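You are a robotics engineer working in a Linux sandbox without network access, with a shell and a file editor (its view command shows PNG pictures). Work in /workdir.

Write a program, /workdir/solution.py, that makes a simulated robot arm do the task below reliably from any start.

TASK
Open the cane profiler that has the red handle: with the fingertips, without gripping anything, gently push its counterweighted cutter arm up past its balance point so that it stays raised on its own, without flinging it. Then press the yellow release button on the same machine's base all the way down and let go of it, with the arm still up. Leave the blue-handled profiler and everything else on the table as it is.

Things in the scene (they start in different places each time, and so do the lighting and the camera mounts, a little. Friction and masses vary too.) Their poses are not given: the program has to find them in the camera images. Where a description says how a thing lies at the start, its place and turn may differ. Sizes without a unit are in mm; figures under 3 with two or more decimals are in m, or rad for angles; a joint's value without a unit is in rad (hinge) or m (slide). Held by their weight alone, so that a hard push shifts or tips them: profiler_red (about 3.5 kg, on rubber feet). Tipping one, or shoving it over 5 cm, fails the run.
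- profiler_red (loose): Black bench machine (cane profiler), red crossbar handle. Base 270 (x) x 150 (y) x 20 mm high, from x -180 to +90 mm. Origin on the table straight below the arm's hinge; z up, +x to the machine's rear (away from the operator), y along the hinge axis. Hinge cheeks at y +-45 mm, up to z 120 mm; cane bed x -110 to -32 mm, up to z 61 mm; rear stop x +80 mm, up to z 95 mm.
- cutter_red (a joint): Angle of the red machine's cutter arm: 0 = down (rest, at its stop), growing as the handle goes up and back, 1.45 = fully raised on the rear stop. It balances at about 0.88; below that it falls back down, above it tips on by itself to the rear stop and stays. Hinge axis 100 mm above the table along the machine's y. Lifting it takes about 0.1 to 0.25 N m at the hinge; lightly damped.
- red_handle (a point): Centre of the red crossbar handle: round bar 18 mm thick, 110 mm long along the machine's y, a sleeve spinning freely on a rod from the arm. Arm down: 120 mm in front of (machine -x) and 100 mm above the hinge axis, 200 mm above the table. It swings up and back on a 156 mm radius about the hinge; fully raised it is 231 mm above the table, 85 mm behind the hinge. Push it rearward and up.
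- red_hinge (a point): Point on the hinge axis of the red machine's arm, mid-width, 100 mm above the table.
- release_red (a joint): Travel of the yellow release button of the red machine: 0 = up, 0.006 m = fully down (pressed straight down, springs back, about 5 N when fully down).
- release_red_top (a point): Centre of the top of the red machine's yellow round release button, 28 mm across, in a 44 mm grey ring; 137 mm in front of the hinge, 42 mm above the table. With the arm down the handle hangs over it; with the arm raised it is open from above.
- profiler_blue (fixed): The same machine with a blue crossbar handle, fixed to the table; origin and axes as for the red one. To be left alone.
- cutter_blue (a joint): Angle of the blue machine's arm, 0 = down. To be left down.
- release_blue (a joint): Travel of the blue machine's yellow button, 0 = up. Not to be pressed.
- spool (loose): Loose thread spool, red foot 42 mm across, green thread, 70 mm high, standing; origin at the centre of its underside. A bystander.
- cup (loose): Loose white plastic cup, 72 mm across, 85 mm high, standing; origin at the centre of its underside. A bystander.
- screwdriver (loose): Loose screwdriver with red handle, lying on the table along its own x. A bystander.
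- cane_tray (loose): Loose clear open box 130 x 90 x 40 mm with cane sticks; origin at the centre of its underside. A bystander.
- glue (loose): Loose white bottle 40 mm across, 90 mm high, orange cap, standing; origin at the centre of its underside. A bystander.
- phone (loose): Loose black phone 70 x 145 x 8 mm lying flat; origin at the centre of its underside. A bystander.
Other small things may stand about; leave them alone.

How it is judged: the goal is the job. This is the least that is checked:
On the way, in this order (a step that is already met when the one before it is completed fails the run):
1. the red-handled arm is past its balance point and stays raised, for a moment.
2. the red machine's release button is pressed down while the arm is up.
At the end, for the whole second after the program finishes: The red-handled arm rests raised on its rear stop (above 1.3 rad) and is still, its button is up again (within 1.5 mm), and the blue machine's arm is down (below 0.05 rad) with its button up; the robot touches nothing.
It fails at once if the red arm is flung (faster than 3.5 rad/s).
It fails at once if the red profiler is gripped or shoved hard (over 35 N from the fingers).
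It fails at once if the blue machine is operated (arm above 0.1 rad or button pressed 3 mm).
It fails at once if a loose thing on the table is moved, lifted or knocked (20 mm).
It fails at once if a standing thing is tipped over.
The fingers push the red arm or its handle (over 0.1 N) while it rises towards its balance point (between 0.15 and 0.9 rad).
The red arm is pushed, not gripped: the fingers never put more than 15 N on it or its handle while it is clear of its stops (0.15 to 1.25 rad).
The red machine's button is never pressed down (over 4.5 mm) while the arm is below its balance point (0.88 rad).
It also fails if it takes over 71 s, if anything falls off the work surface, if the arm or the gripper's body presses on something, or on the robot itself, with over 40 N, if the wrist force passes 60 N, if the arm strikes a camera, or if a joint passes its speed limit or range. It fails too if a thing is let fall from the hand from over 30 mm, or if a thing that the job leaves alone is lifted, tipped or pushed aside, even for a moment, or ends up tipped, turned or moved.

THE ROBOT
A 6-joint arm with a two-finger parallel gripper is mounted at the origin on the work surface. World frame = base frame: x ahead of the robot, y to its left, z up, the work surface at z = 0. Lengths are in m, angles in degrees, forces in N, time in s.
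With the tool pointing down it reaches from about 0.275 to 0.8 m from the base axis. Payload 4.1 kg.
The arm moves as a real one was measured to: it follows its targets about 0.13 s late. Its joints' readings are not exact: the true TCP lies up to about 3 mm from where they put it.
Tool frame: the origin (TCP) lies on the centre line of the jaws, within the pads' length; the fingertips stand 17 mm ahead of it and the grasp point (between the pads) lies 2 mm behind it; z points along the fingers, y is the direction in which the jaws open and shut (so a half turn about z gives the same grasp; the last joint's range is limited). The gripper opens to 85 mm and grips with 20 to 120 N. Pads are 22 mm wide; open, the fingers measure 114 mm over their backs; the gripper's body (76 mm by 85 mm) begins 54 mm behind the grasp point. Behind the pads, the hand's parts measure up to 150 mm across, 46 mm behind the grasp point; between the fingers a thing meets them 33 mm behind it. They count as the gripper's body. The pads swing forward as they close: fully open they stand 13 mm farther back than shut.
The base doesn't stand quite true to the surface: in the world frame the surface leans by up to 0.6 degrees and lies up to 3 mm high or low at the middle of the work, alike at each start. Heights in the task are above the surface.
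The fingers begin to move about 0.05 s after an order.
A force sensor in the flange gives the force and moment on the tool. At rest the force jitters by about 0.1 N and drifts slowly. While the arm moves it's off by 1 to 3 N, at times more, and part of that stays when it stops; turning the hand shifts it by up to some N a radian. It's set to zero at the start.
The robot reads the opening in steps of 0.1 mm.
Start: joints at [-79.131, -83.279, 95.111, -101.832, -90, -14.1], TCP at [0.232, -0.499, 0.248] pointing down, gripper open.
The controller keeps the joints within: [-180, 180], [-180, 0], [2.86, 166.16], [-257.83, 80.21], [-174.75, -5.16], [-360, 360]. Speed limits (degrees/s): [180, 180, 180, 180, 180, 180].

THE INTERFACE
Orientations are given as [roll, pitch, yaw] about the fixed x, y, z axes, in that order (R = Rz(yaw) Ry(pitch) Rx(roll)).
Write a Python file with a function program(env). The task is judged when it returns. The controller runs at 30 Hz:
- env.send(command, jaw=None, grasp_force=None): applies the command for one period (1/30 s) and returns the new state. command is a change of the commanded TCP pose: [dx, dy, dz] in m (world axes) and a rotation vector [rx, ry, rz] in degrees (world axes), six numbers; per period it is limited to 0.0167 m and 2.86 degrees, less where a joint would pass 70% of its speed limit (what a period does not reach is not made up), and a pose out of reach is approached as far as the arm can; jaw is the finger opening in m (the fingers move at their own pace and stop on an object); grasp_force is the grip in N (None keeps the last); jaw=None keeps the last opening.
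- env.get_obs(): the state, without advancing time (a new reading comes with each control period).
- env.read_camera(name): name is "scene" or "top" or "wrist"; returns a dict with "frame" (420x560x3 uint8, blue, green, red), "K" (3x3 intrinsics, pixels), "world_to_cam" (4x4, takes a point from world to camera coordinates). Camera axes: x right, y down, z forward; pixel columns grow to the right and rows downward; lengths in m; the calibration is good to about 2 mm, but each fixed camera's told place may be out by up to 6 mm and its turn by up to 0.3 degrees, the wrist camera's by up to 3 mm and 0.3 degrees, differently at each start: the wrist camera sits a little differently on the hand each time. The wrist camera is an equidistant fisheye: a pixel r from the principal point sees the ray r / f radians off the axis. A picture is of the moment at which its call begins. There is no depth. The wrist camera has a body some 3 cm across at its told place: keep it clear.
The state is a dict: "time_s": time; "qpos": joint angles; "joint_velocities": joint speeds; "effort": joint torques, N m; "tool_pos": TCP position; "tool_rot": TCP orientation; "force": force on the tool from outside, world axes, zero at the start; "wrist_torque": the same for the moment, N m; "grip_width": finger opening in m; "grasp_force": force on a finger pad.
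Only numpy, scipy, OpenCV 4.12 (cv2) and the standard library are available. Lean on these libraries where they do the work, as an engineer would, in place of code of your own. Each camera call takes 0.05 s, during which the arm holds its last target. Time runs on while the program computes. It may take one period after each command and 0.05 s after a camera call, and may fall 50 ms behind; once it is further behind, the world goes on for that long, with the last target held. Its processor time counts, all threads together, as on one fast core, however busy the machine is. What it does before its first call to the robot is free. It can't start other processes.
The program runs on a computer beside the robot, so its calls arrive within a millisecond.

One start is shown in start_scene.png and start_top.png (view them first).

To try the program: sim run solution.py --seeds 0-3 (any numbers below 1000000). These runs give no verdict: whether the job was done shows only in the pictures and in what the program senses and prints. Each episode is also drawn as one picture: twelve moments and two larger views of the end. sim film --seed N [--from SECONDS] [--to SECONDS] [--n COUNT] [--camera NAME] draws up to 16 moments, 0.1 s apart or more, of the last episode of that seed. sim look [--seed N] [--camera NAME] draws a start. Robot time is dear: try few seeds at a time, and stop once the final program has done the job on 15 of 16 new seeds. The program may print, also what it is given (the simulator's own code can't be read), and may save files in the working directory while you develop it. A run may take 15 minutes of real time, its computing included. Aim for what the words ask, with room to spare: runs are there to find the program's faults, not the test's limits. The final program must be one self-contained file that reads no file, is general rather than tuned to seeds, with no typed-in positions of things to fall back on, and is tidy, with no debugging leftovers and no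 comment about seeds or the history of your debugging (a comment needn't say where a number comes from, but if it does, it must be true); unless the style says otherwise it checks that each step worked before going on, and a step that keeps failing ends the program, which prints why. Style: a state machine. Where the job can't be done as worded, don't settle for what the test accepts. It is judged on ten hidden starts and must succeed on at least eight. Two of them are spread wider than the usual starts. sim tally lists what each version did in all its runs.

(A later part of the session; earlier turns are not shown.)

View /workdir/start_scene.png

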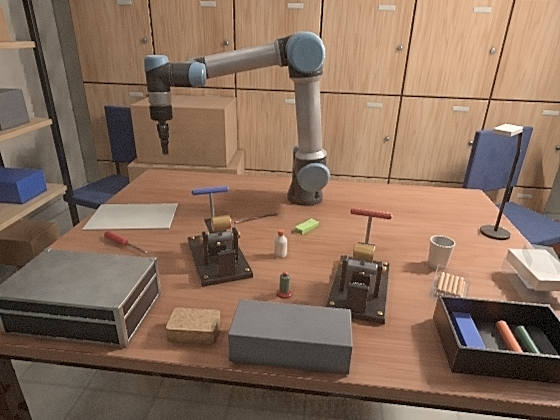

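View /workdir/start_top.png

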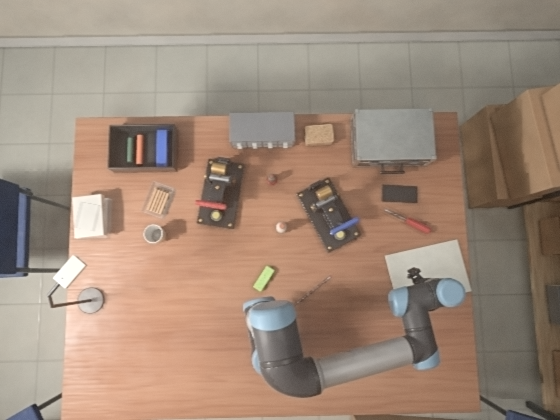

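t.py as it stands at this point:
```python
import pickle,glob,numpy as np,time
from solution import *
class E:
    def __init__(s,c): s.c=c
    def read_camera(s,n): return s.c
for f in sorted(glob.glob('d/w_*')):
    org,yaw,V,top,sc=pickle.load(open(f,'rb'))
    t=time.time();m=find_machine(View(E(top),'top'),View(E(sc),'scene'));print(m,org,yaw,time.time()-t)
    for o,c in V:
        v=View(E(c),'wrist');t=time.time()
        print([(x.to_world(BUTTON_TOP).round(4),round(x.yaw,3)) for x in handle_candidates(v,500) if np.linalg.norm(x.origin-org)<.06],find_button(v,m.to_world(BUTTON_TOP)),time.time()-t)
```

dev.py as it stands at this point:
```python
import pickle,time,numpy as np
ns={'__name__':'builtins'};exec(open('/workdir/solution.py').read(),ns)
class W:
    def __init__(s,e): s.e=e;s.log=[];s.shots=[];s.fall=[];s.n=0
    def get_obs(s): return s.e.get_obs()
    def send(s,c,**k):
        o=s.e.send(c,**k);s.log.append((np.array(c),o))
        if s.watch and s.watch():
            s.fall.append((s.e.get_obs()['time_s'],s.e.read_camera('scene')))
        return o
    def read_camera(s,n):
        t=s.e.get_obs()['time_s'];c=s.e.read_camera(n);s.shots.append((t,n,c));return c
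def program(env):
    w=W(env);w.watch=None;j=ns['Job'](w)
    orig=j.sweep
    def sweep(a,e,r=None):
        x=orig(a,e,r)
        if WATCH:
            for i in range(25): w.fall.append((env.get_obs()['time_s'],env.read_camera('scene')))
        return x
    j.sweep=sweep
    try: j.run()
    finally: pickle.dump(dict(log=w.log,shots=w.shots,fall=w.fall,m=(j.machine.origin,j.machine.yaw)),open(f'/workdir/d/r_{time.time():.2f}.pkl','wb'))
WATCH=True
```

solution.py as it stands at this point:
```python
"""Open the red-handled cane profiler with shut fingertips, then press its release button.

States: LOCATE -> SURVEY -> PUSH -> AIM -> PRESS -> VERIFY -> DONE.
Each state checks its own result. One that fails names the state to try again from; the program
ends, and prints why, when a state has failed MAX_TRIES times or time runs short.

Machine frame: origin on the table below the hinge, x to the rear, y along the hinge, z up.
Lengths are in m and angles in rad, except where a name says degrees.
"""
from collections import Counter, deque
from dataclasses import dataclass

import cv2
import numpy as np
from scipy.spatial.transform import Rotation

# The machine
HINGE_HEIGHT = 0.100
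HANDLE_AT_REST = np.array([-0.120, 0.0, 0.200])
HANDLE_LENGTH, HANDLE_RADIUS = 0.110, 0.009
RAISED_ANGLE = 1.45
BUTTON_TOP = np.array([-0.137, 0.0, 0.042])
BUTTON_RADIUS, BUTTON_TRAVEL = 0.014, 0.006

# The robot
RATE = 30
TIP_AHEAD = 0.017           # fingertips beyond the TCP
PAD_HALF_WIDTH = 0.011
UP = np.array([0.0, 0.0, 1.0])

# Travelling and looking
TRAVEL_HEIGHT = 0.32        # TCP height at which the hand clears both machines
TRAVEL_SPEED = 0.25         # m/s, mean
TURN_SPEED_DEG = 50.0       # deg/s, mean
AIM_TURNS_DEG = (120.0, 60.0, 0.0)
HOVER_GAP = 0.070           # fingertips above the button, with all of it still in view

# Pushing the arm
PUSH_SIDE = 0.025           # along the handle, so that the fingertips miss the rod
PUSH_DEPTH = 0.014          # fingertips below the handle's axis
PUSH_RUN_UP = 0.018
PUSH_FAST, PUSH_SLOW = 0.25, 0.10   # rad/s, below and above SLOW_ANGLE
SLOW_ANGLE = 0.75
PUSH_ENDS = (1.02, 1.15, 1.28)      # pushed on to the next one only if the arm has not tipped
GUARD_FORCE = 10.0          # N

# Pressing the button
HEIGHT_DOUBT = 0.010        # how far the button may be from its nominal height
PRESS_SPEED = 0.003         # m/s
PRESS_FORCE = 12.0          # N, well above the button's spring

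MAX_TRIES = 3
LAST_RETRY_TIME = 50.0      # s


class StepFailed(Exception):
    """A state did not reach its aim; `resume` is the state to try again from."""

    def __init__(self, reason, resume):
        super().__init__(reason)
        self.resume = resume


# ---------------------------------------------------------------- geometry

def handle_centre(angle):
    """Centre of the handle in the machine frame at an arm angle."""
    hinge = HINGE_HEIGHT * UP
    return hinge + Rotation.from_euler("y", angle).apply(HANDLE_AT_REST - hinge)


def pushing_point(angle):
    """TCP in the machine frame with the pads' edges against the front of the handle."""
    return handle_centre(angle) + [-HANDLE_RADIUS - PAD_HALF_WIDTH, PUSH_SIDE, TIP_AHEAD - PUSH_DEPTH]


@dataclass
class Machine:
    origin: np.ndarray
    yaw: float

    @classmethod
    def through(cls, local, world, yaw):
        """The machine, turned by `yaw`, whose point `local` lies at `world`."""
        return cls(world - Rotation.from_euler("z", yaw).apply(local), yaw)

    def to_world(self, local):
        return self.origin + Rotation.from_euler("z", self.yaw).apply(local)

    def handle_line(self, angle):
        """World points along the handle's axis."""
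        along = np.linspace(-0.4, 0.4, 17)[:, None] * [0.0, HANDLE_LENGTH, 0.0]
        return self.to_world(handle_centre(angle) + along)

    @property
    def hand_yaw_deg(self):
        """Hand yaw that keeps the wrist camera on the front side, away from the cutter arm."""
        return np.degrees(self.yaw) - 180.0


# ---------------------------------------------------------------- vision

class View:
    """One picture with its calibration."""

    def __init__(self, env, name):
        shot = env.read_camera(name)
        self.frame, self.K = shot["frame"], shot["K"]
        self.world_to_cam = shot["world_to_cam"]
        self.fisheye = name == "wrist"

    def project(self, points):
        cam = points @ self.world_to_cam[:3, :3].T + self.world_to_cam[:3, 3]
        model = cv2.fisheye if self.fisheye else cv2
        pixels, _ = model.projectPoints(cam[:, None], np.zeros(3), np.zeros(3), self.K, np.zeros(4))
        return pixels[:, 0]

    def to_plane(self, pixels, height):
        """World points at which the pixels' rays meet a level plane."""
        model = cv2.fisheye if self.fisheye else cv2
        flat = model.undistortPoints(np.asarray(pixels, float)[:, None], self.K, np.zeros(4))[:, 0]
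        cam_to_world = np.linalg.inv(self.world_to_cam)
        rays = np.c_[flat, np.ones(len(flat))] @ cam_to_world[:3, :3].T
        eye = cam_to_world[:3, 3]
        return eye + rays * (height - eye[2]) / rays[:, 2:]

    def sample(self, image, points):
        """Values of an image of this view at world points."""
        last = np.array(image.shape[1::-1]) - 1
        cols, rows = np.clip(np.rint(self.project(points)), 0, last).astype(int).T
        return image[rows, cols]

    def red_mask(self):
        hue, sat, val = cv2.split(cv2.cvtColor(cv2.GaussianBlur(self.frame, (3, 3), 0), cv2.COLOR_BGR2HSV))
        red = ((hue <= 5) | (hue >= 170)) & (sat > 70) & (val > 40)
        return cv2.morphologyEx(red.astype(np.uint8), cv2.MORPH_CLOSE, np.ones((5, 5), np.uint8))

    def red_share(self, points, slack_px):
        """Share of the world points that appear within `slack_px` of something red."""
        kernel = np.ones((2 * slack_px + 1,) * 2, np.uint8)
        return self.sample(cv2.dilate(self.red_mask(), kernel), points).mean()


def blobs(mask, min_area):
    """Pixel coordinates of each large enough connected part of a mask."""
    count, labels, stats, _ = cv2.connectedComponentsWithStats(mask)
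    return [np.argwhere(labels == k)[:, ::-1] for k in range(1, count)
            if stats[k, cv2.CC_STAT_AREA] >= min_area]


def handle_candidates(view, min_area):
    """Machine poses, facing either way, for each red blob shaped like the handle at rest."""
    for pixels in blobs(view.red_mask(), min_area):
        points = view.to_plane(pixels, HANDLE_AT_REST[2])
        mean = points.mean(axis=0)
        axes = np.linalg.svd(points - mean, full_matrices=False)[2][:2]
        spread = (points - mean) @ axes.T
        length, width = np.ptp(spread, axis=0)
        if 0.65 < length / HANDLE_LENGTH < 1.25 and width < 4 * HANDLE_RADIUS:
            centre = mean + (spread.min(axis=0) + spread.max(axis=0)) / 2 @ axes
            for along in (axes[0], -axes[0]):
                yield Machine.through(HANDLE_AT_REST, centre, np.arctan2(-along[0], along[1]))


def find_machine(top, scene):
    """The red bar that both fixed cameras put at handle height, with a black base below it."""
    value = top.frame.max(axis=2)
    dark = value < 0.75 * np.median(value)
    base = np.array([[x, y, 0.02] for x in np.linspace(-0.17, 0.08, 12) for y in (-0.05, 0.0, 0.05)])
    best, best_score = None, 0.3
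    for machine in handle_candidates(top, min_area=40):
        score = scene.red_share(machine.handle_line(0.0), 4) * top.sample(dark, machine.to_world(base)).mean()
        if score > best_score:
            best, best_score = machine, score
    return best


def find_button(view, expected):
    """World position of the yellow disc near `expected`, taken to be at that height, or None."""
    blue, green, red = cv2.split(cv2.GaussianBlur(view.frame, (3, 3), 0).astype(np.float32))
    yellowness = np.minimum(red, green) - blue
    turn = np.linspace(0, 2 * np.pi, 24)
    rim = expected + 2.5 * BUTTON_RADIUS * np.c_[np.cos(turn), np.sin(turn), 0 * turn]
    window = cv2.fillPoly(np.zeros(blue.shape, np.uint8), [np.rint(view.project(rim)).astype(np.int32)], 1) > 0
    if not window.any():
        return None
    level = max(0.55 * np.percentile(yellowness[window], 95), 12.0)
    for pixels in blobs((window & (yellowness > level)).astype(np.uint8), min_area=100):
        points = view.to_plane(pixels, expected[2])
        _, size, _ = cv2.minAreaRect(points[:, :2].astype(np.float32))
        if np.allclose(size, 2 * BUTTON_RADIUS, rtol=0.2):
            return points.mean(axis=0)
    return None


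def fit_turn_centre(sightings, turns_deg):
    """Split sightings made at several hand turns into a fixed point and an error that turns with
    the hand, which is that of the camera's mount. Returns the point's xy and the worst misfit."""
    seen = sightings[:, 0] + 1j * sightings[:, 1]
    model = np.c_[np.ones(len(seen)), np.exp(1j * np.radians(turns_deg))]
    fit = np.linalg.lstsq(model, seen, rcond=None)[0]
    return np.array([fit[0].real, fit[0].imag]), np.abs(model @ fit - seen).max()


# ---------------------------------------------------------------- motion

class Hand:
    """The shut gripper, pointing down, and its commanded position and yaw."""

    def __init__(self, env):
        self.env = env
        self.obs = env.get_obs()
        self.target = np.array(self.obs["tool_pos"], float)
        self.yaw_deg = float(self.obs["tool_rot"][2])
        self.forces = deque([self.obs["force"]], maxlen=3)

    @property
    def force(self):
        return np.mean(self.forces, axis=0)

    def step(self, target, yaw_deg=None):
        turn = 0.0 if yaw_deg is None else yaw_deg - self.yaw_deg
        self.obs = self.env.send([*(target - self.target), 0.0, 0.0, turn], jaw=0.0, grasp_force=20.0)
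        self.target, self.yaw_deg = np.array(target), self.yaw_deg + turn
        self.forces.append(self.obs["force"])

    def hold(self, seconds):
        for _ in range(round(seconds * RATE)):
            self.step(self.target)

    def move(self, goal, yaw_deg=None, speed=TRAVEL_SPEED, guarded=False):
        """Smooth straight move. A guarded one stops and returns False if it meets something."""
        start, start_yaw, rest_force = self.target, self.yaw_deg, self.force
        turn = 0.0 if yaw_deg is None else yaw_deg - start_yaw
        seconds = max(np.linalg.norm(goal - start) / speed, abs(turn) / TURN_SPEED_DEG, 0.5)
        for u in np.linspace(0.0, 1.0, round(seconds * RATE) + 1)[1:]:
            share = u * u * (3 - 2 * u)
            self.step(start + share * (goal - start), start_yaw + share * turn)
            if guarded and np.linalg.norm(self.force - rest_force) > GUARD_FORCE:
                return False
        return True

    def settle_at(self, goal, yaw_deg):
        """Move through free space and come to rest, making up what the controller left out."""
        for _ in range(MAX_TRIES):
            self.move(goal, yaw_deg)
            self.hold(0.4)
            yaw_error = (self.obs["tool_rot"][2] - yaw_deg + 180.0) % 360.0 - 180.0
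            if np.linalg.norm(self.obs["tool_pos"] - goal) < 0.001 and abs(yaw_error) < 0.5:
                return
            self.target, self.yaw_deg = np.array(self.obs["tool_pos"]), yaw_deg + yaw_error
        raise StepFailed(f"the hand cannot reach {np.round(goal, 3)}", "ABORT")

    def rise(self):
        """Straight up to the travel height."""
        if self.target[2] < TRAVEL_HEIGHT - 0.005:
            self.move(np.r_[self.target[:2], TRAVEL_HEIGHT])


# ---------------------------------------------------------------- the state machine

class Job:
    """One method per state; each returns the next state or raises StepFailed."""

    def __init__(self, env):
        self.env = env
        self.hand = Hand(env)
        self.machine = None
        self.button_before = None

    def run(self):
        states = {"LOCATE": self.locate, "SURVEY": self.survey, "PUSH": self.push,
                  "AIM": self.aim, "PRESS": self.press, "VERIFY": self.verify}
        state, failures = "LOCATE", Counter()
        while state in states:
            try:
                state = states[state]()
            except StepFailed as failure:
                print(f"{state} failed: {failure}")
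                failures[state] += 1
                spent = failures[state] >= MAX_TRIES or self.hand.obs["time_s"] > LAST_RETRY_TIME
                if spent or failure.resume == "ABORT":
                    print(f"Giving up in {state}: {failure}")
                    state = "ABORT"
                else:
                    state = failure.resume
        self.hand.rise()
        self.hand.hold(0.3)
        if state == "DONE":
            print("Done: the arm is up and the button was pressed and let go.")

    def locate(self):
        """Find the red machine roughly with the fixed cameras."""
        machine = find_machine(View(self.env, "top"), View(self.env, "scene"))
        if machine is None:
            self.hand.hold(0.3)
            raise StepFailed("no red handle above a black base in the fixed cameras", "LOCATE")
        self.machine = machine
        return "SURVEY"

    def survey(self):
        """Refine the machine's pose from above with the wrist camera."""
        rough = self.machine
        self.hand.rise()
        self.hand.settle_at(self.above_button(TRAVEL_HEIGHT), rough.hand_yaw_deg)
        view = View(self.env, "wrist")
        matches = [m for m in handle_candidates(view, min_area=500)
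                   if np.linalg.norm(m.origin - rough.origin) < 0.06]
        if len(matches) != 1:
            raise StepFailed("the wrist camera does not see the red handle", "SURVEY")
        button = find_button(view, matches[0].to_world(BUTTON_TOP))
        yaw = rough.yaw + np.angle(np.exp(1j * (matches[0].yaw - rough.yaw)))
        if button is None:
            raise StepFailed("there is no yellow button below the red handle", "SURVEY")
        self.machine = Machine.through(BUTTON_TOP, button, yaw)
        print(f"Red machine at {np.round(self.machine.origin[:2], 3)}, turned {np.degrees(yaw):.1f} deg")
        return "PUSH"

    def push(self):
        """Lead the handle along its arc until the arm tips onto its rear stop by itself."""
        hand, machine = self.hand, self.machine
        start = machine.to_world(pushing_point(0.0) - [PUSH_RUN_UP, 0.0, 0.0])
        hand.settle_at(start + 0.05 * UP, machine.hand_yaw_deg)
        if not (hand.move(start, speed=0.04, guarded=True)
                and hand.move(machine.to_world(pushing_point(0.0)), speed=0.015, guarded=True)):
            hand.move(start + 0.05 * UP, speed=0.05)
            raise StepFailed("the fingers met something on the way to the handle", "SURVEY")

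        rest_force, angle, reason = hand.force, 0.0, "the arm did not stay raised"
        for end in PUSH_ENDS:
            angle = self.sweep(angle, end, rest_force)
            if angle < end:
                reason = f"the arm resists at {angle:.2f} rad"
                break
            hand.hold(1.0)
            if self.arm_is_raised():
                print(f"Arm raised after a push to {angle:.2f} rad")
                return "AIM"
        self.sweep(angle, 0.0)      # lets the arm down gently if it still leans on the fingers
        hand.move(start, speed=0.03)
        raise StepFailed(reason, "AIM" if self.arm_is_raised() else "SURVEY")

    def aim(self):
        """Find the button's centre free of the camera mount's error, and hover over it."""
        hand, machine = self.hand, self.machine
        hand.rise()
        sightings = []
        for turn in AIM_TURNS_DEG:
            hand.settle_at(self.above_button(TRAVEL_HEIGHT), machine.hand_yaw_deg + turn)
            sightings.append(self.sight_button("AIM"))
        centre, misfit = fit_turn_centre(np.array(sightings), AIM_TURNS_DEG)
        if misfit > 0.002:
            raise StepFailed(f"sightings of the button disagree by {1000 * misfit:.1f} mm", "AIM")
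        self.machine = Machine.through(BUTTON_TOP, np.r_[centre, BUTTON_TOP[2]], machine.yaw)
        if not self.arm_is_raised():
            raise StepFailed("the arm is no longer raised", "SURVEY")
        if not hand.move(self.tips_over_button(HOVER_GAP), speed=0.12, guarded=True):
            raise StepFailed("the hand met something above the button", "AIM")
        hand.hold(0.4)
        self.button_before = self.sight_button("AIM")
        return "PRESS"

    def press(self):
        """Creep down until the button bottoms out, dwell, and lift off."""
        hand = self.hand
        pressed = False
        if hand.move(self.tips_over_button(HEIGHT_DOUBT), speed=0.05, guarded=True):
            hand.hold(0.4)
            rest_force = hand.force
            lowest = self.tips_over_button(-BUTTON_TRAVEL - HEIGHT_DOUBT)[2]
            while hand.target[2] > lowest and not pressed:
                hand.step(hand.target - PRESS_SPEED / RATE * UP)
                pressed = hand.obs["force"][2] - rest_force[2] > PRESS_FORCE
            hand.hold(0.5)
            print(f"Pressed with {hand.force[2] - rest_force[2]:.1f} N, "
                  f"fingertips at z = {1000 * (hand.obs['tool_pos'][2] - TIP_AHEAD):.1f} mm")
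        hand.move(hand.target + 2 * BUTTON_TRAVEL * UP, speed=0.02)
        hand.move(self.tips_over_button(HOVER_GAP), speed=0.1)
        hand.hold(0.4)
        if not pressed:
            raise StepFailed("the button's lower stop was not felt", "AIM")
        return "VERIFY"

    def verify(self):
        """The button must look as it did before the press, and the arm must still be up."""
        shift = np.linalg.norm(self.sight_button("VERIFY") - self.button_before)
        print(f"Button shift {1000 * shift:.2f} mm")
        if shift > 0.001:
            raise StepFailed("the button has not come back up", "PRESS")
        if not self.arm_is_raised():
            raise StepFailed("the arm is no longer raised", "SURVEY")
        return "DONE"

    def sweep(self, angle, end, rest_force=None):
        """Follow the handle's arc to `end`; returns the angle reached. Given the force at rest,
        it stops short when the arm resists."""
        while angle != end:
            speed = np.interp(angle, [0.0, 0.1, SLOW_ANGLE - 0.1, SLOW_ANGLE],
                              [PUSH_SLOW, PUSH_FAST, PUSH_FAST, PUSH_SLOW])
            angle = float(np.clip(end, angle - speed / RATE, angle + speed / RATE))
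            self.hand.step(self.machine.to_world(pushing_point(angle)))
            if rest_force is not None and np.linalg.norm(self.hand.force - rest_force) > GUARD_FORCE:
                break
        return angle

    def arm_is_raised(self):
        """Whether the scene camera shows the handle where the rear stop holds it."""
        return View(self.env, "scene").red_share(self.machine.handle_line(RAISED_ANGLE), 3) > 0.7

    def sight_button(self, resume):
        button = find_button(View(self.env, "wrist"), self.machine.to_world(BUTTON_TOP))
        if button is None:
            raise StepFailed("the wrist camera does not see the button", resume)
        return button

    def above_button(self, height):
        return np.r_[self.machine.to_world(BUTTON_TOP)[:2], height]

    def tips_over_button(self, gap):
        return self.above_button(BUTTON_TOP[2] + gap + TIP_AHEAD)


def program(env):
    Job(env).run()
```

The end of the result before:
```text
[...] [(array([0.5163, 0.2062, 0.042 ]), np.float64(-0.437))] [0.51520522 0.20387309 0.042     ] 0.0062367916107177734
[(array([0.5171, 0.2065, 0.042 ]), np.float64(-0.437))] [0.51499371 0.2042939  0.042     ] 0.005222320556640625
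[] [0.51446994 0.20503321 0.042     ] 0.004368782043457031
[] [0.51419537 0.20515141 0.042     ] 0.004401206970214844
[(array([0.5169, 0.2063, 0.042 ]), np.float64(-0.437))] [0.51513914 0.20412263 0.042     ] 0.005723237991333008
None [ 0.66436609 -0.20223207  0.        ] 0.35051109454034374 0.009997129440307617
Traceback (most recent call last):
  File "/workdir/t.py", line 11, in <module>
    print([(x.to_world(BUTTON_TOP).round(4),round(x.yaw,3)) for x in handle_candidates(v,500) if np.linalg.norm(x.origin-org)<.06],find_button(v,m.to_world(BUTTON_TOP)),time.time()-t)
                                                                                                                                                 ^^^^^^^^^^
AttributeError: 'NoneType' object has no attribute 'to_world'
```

```bash
cd /workdir; cat > t2.py <<'E'
import pickle,glob,numpy as np,time
from solution import *
class E:
    def __init__(s,c): s.c=c
    def read_camera(s,n): return s.c
I=[]
for f in sorted(glob.glob('d/w_*')):
    org,yaw,V,top,sc=pickle.load(open(f,'rb'))
    top,sc=View(E(top),'top'),View(E(sc),'scene')
    value=top.frame.max(2);print(np.median(value));dark=value<.75*np.median(value)
    base = np.array([[x, y, 0.02] for x in np.linspace(-0.17, 0.08, 12) for y in (-0.05, 0.0, 0.05)])
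    for m in handle_candidates(top,40): print(m,sc.red_share(m.handle_line(0),4),np.percentile(top.sample(value,m.to_world(base)),[25,50,75]))
    I.append(np.hstack([top.red_mask()*255,sc.red_mask()*255,dark*255]).astype(np.uint8))
cv2.imwrite('m.png',np.vstack(I))
E
python3 t2.py
```

View /workdir/m.png

```text
177.0
Machine(origin=array([6.44468016e-01, 1.46860489e-01, 4.71844785e-16]), yaw=np.float64(-0.4147111927568959)) 1.0 [ 81.    94.   156.75]
Machine(origin=array([4.24812162e-01, 2.43562638e-01, 4.71844785e-16]), yaw=np.float64(2.7268814608328973)) 1.0 [108.   184.5  195.75]
Machine(origin=array([ 3.39332100e-01, -3.49082581e-01, -1.11022302e-16]), yaw=np.float64(2.23868241249792)) 0.0 [170.   173.5  177.25]
Machine(origin=array([ 4.87970741e-01, -5.37514411e-01, -1.38777878e-16]), yaw=np.float64(-0.9029102410918728)) 0.0 [164. 171. 175.]
157.0
Machine(origin=array([ 6.09734248e-01, -4.41468060e-01, -8.32667268e-17]), yaw=np.float64(-0.004616868929660964)) 0.0 [102.25 151.   169.25]
Machine(origin=array([ 3.69736806e-01, -4.40360016e-01, -8.32667268e-17]), yaw=np.float64(3.1369757846601325)) 0.0 [154.75 163.   168.5 ]
```

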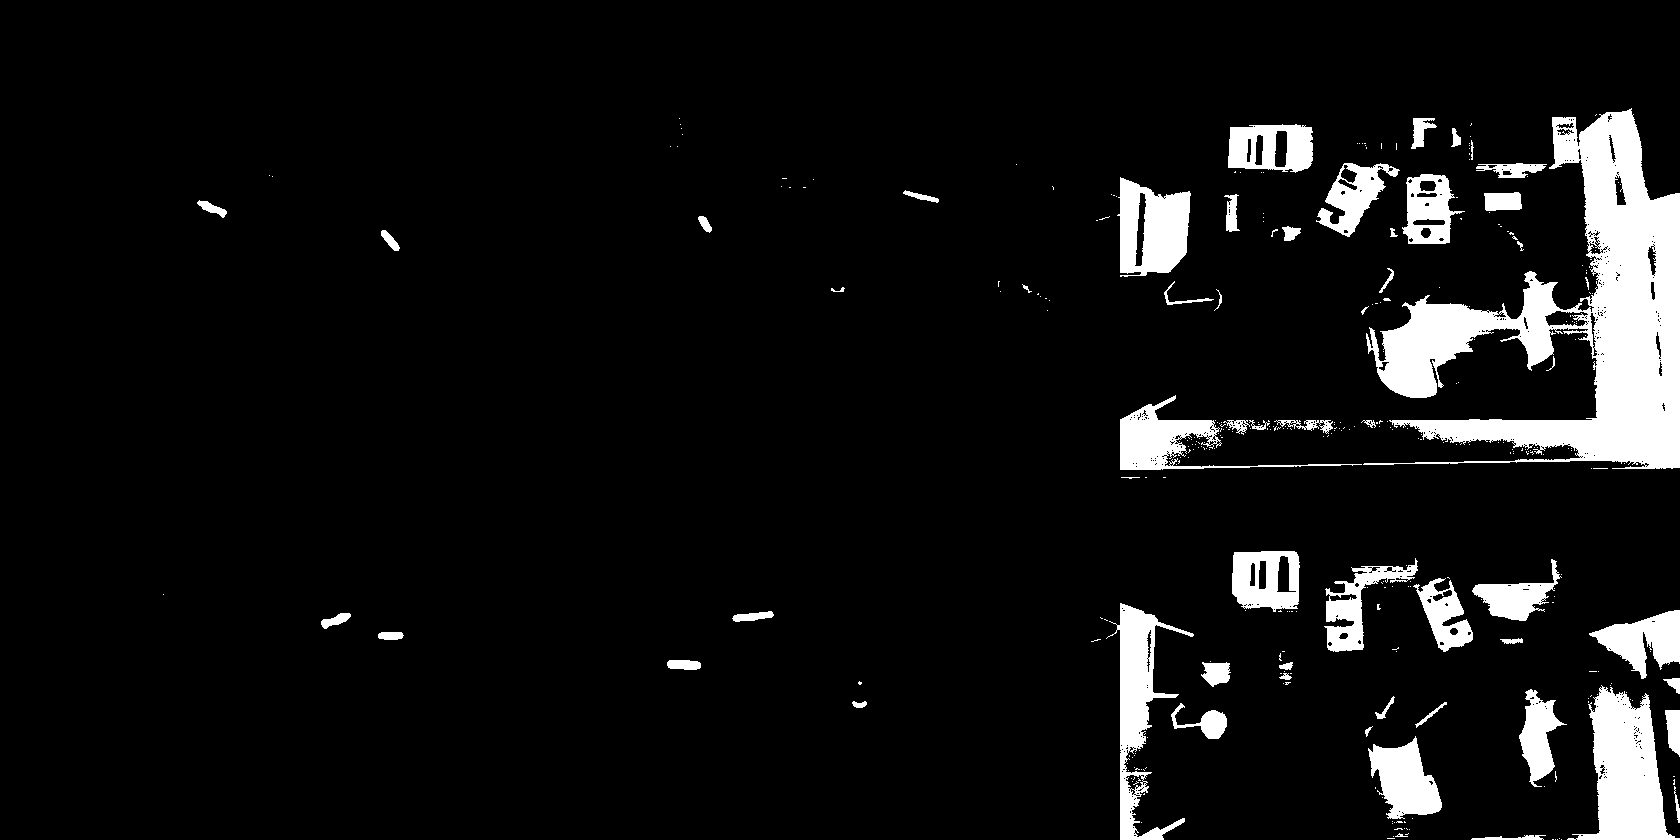

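```bash
cd /workdir; python3 - <<'E'
s=open('solution.py').read()
s=s.replace("if 0.65 < length / HANDLE_LENGTH < 1.25 and width < 4 * HANDLE_RADIUS:","if 0.6 < length / HANDLE_LENGTH < 1.35 and width < 0.55 * length:")
a=s.index("    value = top.frame.max");b=s.index("def find_button")
s=s[:a]+'''    base = np.array([[x, y, 0.02] for x in np.linspace(-0.17, 0.08, 12) for y in (-0.05, 0.0, 0.05)])
    matches = [m for m in handle_candidates(top, min_area=40) if scene.red_share(m.handle_line(0.0), 5) > 0.6]
    return min(matches, key=lambda m: top.sample(top.frame[..., 2], m.to_world(base)).mean(), default=None)


'''+s[b:]
s=s.replace('"""The red bar that both fixed cameras put at handle height, with a black base below it."""','"""The red bar that both fixed cameras put at handle height, facing so that the base is darkest."""').replace("no red handle above a black base in the fixed cameras","the fixed cameras do not see the red handle")
open('solution.py','w').write(s)
E
python3 t.py && sim run dev.py --seeds 0-1
```

```text
Machine(origin=array([6.44468016e-01, 1.46860489e-01, 4.71844785e-16]), yaw=np.float64(-0.4147111927568959)) [0.64304411 0.14523537 0.        ] -0.43985750281372527 0.010560750961303711
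[(array([0.5163, 0.2062, 0.042 ]), np.float64(-0.437))] [0.51520522 0.20387309 0.042     ] 0.008507490158081055
[(array([0.5171, 0.2065, 0.042 ]), np.float64(-0.437))] [0.51499371 0.2042939  0.042     ] 0.008023738861083984
[] [0.51446994 0.20503321 0.042     ] 0.005469322204589844
[] [0.51419537 0.20515141 0.042     ] 0.004887104034423828
[(array([0.5169, 0.2063, 0.042 ]), np.float64(-0.437))] [0.51513914 0.20412263 0.042     ] 0.006192207336425781
Machine(origin=array([ 6.66234502e-01, -2.04898580e-01,  6.66133815e-16]), yaw=np.float64(0.3263176370664244)) [ 0.66436609 -0.20223207  0.        ] 0.35051109454034374 0.006068229675292969
[(array([ 0.5493, -0.2612,  0.042 ]), np.float64(0.345))] [ 0.5470953  -0.26382974  0.042     ] 0.006829977035522461
[(array([ 0.5496, -0.2608,  0.042 ]), np.float64(0.359))] [ 0.54687098 -0.26367559  0.042     ] 0.007046222686767578
[] [ 0.54670589 -0.26327709  0.042     ] 0.005609989166259766
[(array([ 0.5491, -0.2659,  0.042 ]), np.float64(0.425))] [ 0.54495671 -0.26501861  0.042     ] 0.005903959274291992
[(array([ 0.557, -0.258,  0.042]), np.float64(0.337))] [ 0.54686267 -0.26388594  0.042     ] 0.007090091705322266
seed 0: ran (36.1 s)
  peaks (forces smoothed over 0.04 s; joint_speed as a share of its limit): {'wrist_N': 17.76, 'joint_speed': 0.67}
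  printed:
    Red machine at [0.639 0.146], turned -25.2 deg
    Arm raised after a push to 1.02 rad
    Pressed with 15.4 N, fingertips at z = 36.8 mm
    Button shift 0.03 mm
    Done: the arm is up and the button was pressed and let go.
seed 1: ran (33.67 s)
  peaks (forces smoothed over 0.04 s; joint_speed as a share of its limit): {'wrist_N': 17.94, 'joint_speed': 0.59}
  printed:
    Red machine at [ 0.676 -0.218], turned 19.7 deg
    Arm raised after a push to 1.02 rad
    Pressed with 15.4 N, fingertips at z = 40.9 mm
    Button shift 0.01 mm
    Done: the arm is up and the button was pressed and let go.
seed 0 drawn, picture: /workdir/pics/film_6_0.png
seed 1 drawn, picture: /workdir/pics/film_6_1.png
2 run
```

```bash
cd /workdir; cat > a.py <<'E'
import pickle,glob,sys,numpy as np,cv2
from solution import *
class E:
    def __init__(s,c): s.c=c
    def read_camera(s,n): return s.c
for f in sorted(glob.glob('d/r_*'))[-int(sys.argv[1]):]:
    D=pickle.load(open(f,'rb'));m=Machine(*D['m']);print(f)
    if D['fall']:
        th=np.linspace(.6,1.7,1101);A=[]
        for t,c in D['fall']:
            v=View(E(c),'scene');P=v.project(np.array([m.to_world(handle_centre(a)) for a in th]))
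            B=[b.mean(0) for b in blobs(v.red_mask(),80)];b=min(B,key=lambda b:np.linalg.norm(P-b,axis=1).min())
            A.append((t,th[np.argmin(abs(P[:,1]-b[1]))]))
        A=np.array(A);print('ang',A[:,1].round(2));print('w',(np.diff(A[:,1])/np.diff(A[:,0])).round(1),np.diff(A[:,0]).mean())
    L=D['log'];T=np.array([o['time_s'] for c,o in L]);P=np.array([o['tool_pos'] for c,o in L]);F=np.array([o['force'] for c,o in L])
    R=Rotation.from_euler('z',-m.yaw);Pl=R.apply(P-m.origin);Fl=R.apply(F)
    i=np.where((Pl[:,2]<.275)&(T<T[np.argmax(Pl[:,0]*(T>7)-9*(T<=7))]))[0];i=i[T[i]>5]
    if len(sys.argv)>2:
      for k in i[::10]: print(round(T[k],1),(Pl[k]*1e3).round(),(Fl[k]-Fl[i[0]]).round(1))
    i=np.where(Pl[:,2]<.0695)[0]
    print([(float(round(Pl[k,2]*1e3-17,1)),float(round(F[k,2]-F[i[8],2],1))) for k in i[::4]])
E
python3 a.py 2 v
```

View /workdir/pics/film_6_0.png

```text
d/r_1799217057.97.pkl
ang [1.39 1.44 1.44 1.44 1.44 1.44 1.44 1.44 1.44 1.44 1.44 1.44 1.44 1.44
 1.44 1.44 1.44 1.44 1.44 1.44 1.44 1.44 1.44 1.44 1.44]
w [ 1.  0. -0.  0.  0.  0.  0. -0.  0.  0.  0.  0.  0.  0.  0.  0.  0. -0.
  0.  0.  0.  0.  0.  0.] 0.050000000000000044
5.0 [-156.   22.  207.] [0. 0. 0.]
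5.4 [-155.   22.  203.] [-0.1  0.5 -0.5]
5.7 [-150.   22.  203.] [-0.6  0.8 -1.3]
6.0 [-143.   22.  203.] [-0.5  1.  -1.6]
6.4 [-138.   22.  203.] [-3.3  0.8 -1.8]
6.7 [-135.   22.  206.] [-2.9  0.9 -1.5]
7.0 [-128.   22.  213.] [-1.8  0.5 -1.4]
7.4 [-119.   22.  222.] [-3.   0.8 -1.2]
7.7 [-109.   22.  230.] [-1.7  0.3 -0.8]
8.0 [-98.  22. 237.] [-1.2  1.9 -0.6]
8.4 [-86.  22. 243.] [-2.1  1.3 -1.4]
8.7 [-74.  22. 249.] [-1.1  1.1 -1.8]
9.0 [-62.  22. 253.] [-1.3  0.2 -2.2]
9.4 [-49.  22. 256.] [-1.2  0.8 -1. ]
9.7 [-41.  22. 258.] [-0.2  0.5 -1.1]
10.0 [-35.  22. 258.] [-0.7  1.  -1.8]
10.4 [-30.  22. 259.] [-0.8  0.  -0.8]
10.7 [-24.  22. 259.] [-1.   0.  -1.2]
11.0 [-19.  22. 259.] [-0.2  0.6 -1.1]
11.4 [-14.  22. 259.] [ 0.3  0.5 -1.6]
11.7 [ -9.  22. 259.] [-1.1 -0.4 -1.8]
12.0 [ -4.  22. 259.] [ 0.3 -0.7 -1.4]
12.4 [  2.  22. 258.] [-0.3 -0.3 -1.1]
13.9 [  5.  22. 258.] [-0.5  1.2 -0.2]
14.3 [  5.  22. 258.] [-0.5  0.9 -0.4]
14.6 [  5.  22. 258.] [-0.5  1.  -0.4]
15.0 [  5.  22. 268.] [ 0.1 -0.7 -1.7]
[(52.4, -0.3), (52.0, 0.0), (52.0, 0.0), (52.0, 0.2), (51.6, 0.3), (51.3, 0.1), (50.8, 0.2), (50.4, -0.0), (50.0, -0.3), (49.6, 0.1), (49.2, -0.7), (48.8, -0.3), (48.4, -0.5), (48.0, -0.7), (47.7, 0.2), (47.3, 1.7), (46.9, 1.6), (46.6, 1.9), (46.2, 1.8), (45.8, 1.8), (45.4, 1.8), (45.0, 2.3), (44.6, 2.7), (44.2, 2.9), (43.8, 3.5), (43.5, 3.6), (43.1, 3.7), (42.7, 3.6), (42.3, 4.3), (41.9, 3.8), (41.5, 4.5), (41.2, 7.0), (41.1, 11.5), (41.0, 15.3), (40.9, 15.2), (40.9, 15.2), (40.9, 15.7), (41.1, 10.4), (42.4, 4.2), (45.7, 1.1), (49.3, -1.3), (51.6, -1.2)]
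d/r_1799217059.16.pkl
ang [1.39 1.39 1.39 1.39 1.39 1.39 1.39 1.39 1.39 1.39 1.39 1.39 1.39 1.39
 1.39 1.39 1.39 1.39 1.39 1.39 1.39 1.39 1.39 1.39 1.39]
w [-0.   0.   0.   0.   0.   0.  -0.1  0.  -0.1  0.   0.   0.   0.   0.
  0.  -0.   0.  -0.   0.   0.   0.   0.  -0.   0. ] 0.04999999999999997
5.0 [-156.   24.  253.] [0. 0. 0.]
5.4 [-156.   24.  247.] [-0.   0.9  1.3]
5.7 [-156.   24.  230.] [0.6 0.5 0.9]
6.0 [-156.   24.  211.] [-0.5  1.1  0.2]
6.4 [-156.   24.  203.] [0.1 0.9 0.4]
6.7 [-152.   24.  203.] [0.3 1.  0. ]
7.0 [-145.   24.  203.] [-0.5  0.2 -0.5]
7.4 [-140.   24.  203.] [-1.7  0.6  0.2]
7.7 [-137.   24.  205.] [-2.5  0.3 -0.3]
8.0 [-131.   24.  211.] [-1.9 -0.1 -0.2]
8.4 [-122.   24.  220.] [-1.8 -0.8  0.4]
8.7 [-112.   24.  228.] [-1.6  0.2 -1.1]
9.0 [-102.   24.  235.] [-1.9  0.1 -0.2]
9.4 [-90.  24. 242.] [-0.2  1.3 -0.8]
9.7 [-78.  24. 247.] [-0.3  0.1 -0.1]
10.0 [-66.  24. 252.] [-2.2  0.5 -1. ]
10.4 [-54.  24. 255.] [-0.6 -0.4 -0.4]
10.7 [-43.  24. 257.] [0.3 0.7 0.6]
11.0 [-37.  24. 258.] [-0.1  0.3 -0.6]
11.4 [-32.  24. 259.] [-1.4  0.1 -0.5]
11.7 [-27.  24. 259.] [-0.1  0.2  0.6]
12.0 [-21.  24. 259.] [ 0.1 -0.3 -1. ]
12.4 [-16.  24. 259.] [-0.7  1.1  0.1]
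12.7 [-11.  24. 259.] [-0.3  0.2 -0.5]
13.0 [ -6.  24. 259.] [ 0.8  0.2 -0.3]
13.4 [ -1.  24. 258.] [-0.5  0.1  0.4]
14.9 [  4.  24. 258.] [-0.   0.3 -0.4]
15.3 [  4.  24. 258.] [ 0.1  0.2 -0.2]
15.6 [  4.  24. 258.] [ 0.  -0.3 -0. ]
16.0 [  4.  24. 259.] [-0.2  1.  -1.6]
[(52.4, -1.2), (52.0, -0.0), (52.0, 0.0), (52.0, -0.8), (51.6, -0.5), (51.3, -0.5), (50.9, -1.0), (50.4, -0.6), (50.0, -0.9), (49.7, -1.2), (49.2, -1.5), (48.9, -1.6), (48.5, -0.8), (48.1, -0.9), (47.6, -0.9), (47.2, -0.8), (46.8, -0.1), (46.4, -0.7), (46.1, -0.8), (45.6, -0.9), (45.2, -1.0), (44.8, -0.8), (44.4, -1.3), (44.0, -0.5), (43.6, -0.6), (43.3, -0.5), (42.9, 0.8), (42.5, 0.9), (42.1, 0.2), (41.8, 0.8), (41.4, 0.9), (41.0, 1.7), (40.6, 2.0), (40.2, 2.2), (39.8, 2.5), (39.4, 2.8), (39.0, 3.2), (38.6, 3.8), (38.2, 3.6), (37.9, 4.5), (37.5, 3.9), (37.1, 6.4), (36.9, 11.8), (36.8, 14.8), (36.8, 15.0), (36.8, 14.7), (36.8, 15.2), (37.1, 5.3), (39.2, 2.1), (42.7, -0.6), (46.1, -1.2), (48.1, -1.5)]
```

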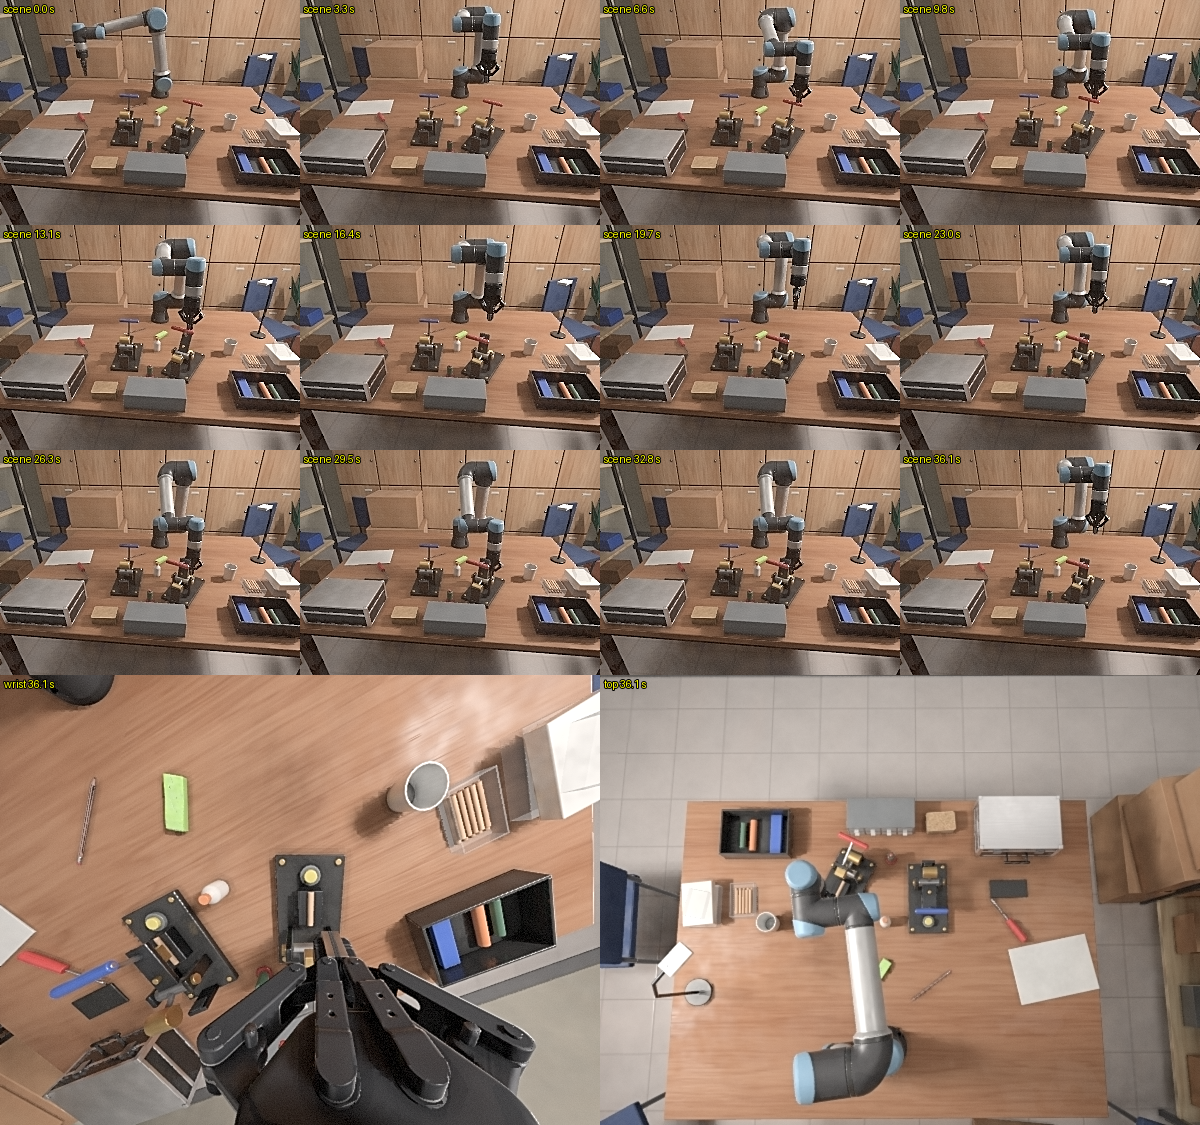

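```bash
cd /workdir; python3 - <<'E'
s=open('solution.py').read()
s=s.replace("TURN_SPEED_DEG = 50.0","TURN_SPEED_DEG = 42.0").replace("HEIGHT_DOUBT = 0.010","HEIGHT_DOUBT = 0.012")
s=s.replace("handle_line(0.0), 5)","handle_line(0.0), 8)").replace("handle_line(RAISED_ANGLE), 3)","handle_line(RAISED_ANGLE), 7)")
open('solution.py','w').write(s)
s=open('dev.py').read()
s=s.replace("""        x=orig(a,e,r)
        if WATCH:
            for i in range(25): w.fall.append((env.get_obs()['time_s'],env.read_camera('scene')))
        return x""","""        if WATCH and a==0:
            a=orig(a,0.94,r)
            for i in range(30): w.fall.append((env.get_obs()['time_s'],env.read_camera('scene')))
        return orig(a,e,r)""")
open('dev.py','w').write(s)
E
sim run dev.py --seeds 2-4; python3 a.py 3
cat > t3.py <<'E'
import pickle,glob,numpy as np
from solution import *
class E:
    def __init__(s,c): s.c=c
    def read_camera(s,n): return s.c
org,yaw,V,top,sc=pickle.load(open(sorted(glob.glob('d/w_*'))[1],'rb'))
C=[V[4][1]]+[[c for t,n,c in pickle.load(open(f,'rb'))['shots'] if n=='wrist'][0] for f in sorted(glob.glob('d/r_*'))]
I=[]
for c in C:
    v=View(E(c),'wrist');im=v.frame.copy()
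    cv2.drawContours(im,cv2.findContours(v.red_mask(),cv2.RETR_LIST,cv2.CHAIN_APPROX_NONE)[0],-1,(0,255,0),1)
    I.append(cv2.resize(im[110:330,180:420],None,fx=2.5,fy=2.5))
cv2.imwrite('m.png',np.vstack([np.hstack(I[:3]),np.hstack(I[3:6])]))
E
python3 t3.py
```

View /workdir/m.png

```text
seed 2: ran (38.45 s)
  peaks (forces smoothed over 0.04 s; joint_speed as a share of its limit): {'wrist_N': 18.3, 'joint_speed': 0.63}
  printed:
    Red machine at [0.583 0.3  ], turned -0.0 deg
    Arm raised after a push to 1.02 rad
    Pressed with 16.4 N, fingertips at z = 36.1 mm
    Button shift 0.02 mm
    Done: the arm is up and the button was pressed and let go.
seed 3: ran (36.12 s)
  peaks (forces smoothed over 0.04 s; joint_speed as a share of its limit): {'wrist_N': 19.65, 'joint_speed': 0.48}
  printed:
    Red machine at [ 0.518 -0.131], turned 16.0 deg
    Arm raised after a push to 1.02 rad
    Pressed with 17.9 N, fingertips at z = 40.0 mm
    Button shift 0.03 mm
    Done: the arm is up and the button was pressed and let go.
seed 4: ran (38.25 s)
  peaks (forces smoothed over 0.04 s; joint_speed as a share of its limit): {'wrist_N': 20.34, 'joint_speed': 0.63}
  printed:
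    Red machine at [0.568 0.279], turned 4.9 deg
    Arm raised after a push to 1.02 rad
    Pressed with 16.9 N, fingertips at z = 36.3 mm
    Button shift 0.05 mm
    Done: the arm is up and the button was pressed and let go.
seed 2 drawn, picture: /workdir/pics/film_9_2.png
seed 3 drawn, picture: /workdir/pics/film_9_3.png
seed 4 drawn, picture: /workdir/pics/film_9_4.png
3 run
d/r_1799217149.15.pkl
ang [0.89 0.89 0.9  0.91 0.93 0.94 0.96 0.98 1.   1.03 1.07 1.11 1.15 1.19
 1.24 1.3  1.36 1.43 1.44 1.44 1.44 1.44 1.44 1.44 1.44 1.44 1.44 1.44
 1.44 1.44]
w [ 0.2  0.   0.3  0.4  0.2  0.4  0.3  0.6  0.6  0.7  0.9  0.8  0.8  1.
  1.1  1.2  1.4  0.2  0.  -0.   0.   0.  -0.  -0.   0.   0.   0.  -0.
  0. ] 0.05000000000000004
[(52.4, 1.0), (52.0, 0.5), (51.6, 0.0), (51.2, 0.3), (50.8, 0.8), (50.4, 0.8), (50.0, 0.5), (49.6, 0.8), (49.2, 0.8), (48.8, 0.7), (48.4, 0.8), (48.0, 0.5), (47.6, 0.8), (47.2, 0.8), (46.9, 0.7), (46.4, 1.3), (46.1, 2.6), (45.7, 2.8), (45.3, 3.2), (44.9, 3.7), (44.5, 4.3), (44.1, 4.1), (43.7, 4.5), (43.4, 3.9), (43.0, 3.7), (42.6, 4.2), (42.2, 4.6), (41.8, 5.4), (41.4, 5.3), (41.0, 5.8), (40.6, 5.3), (40.2, 9.6), (40.1, 17.3), (40.0, 18.7), (40.0, 19.0), (40.0, 18.8), (40.1, 16.5), (41.2, 4.5), (44.2, 3.8), (47.9, -0.6), (50.6, 1.2)]
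d/r_1799217151.24.pkl
ang [0.76 0.75 0.77 0.78 0.79 0.8  0.81 0.83 0.84 0.87 0.89 0.92 0.95 0.99
 1.03 1.07 1.1  1.15 1.21 1.25 1.3  1.37 1.39 1.38 1.38 1.39 1.38 1.38
 1.39 1.38]
w [-0.1  0.3  0.2  0.2  0.3  0.2  0.3  0.3  0.6  0.3  0.6  0.6  0.9  0.7
  0.8  0.7  0.8  1.2  0.9  1.1  1.3  0.4 -0.   0.   0.  -0.   0.   0.
 -0. ] 0.049999999999999975
[(52.4, -1.1), (52.1, -0.8), (51.6, 0.0), (51.2, -0.3), (50.8, -0.2), (50.5, -0.9), (50.0, 0.0), (49.6, -0.3), (49.2, -0.9), (48.8, -1.1), (48.5, -1.0), (48.0, -1.4), (47.6, -1.6), (47.2, -0.9), (46.8, -0.8), (46.5, -0.9), (46.0, -1.0), (45.7, -1.7), (45.2, -1.4), (44.9, -1.0), (44.4, -1.0), (44.0, -1.1), (43.7, -1.8), (43.2, -0.9), (42.9, -1.2), (42.5, 0.6), (42.1, 1.0), (41.7, 0.7), (41.3, 1.1), (40.9, 2.1), (40.6, 1.3), (40.2, 1.6), (39.8, 1.6), (39.4, 2.0), (39.0, 2.2), (38.6, 3.0), (38.2, 3.3), (37.8, 3.6), (37.4, 3.4), (37.0, 4.4), (36.6, 5.2), (36.4, 12.1), (36.3, 16.9), (36.3, 17.4), (36.3, 17.3), (36.3, 17.3), (36.5, 12.1), (37.9, 2.7), (41.3, 0.8), (44.8, -1.1), (47.1, -2.9), (51.9, -2.4)]
d/r_1799217154.80.pkl
ang [0.93 0.95 0.96 0.98 1.   1.01 1.04 1.08 1.11 1.14 1.18 1.23 1.27 1.32
 1.37 1.44 1.45 1.45 1.45 1.45 1.45 1.45 1.45 1.45 1.45 1.45 1.45 1.45
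 1.45 1.45]
w [ 0.3  0.2  0.4  0.4  0.3  0.5  0.8  0.7  0.6  0.8  0.9  0.9  1.1  1.
  1.3  0.1  0.  -0.   0.  -0.   0.   0.  -0.  -0.   0.   0.1 -0.1  0.
  0. ] 0.049999999999999975
[(52.5, -0.3), (52.0, -0.0), (51.6, 0.0), (51.3, -0.4), (50.8, 0.1), (50.4, 0.2), (50.1, 0.0), (49.6, -0.0), (49.3, 0.0), (48.9, 0.2), (48.4, -0.3), (48.0, -0.1), (47.7, -0.4), (47.3, -0.0), (46.8, -0.3), (46.5, -0.3), (46.1, -0.2), (45.6, -0.5), (45.2, 0.0), (44.9, -0.3), (44.5, -0.6), (44.0, -0.3), (43.6, -0.6), (43.3, -0.7), (42.8, -0.9), (42.5, 0.8), (42.1, 1.1), (41.7, 1.1), (41.3, 1.5), (40.9, 1.4), (40.6, 1.8), (40.2, 2.1), (39.8, 2.7), (39.4, 2.8), (39.0, 2.8), (38.6, 3.6), (38.2, 3.9), (37.8, 3.7), (37.4, 4.2), (37.0, 4.0), (36.6, 4.7), (36.3, 8.2), (36.2, 14.1), (36.1, 16.2), (36.1, 16.0), (36.1, 16.4), (36.1, 15.5), (36.7, 3.7), (39.3, 1.3), (42.9, -1.0), (46.0, -1.3), (48.3, -2.1)]
```

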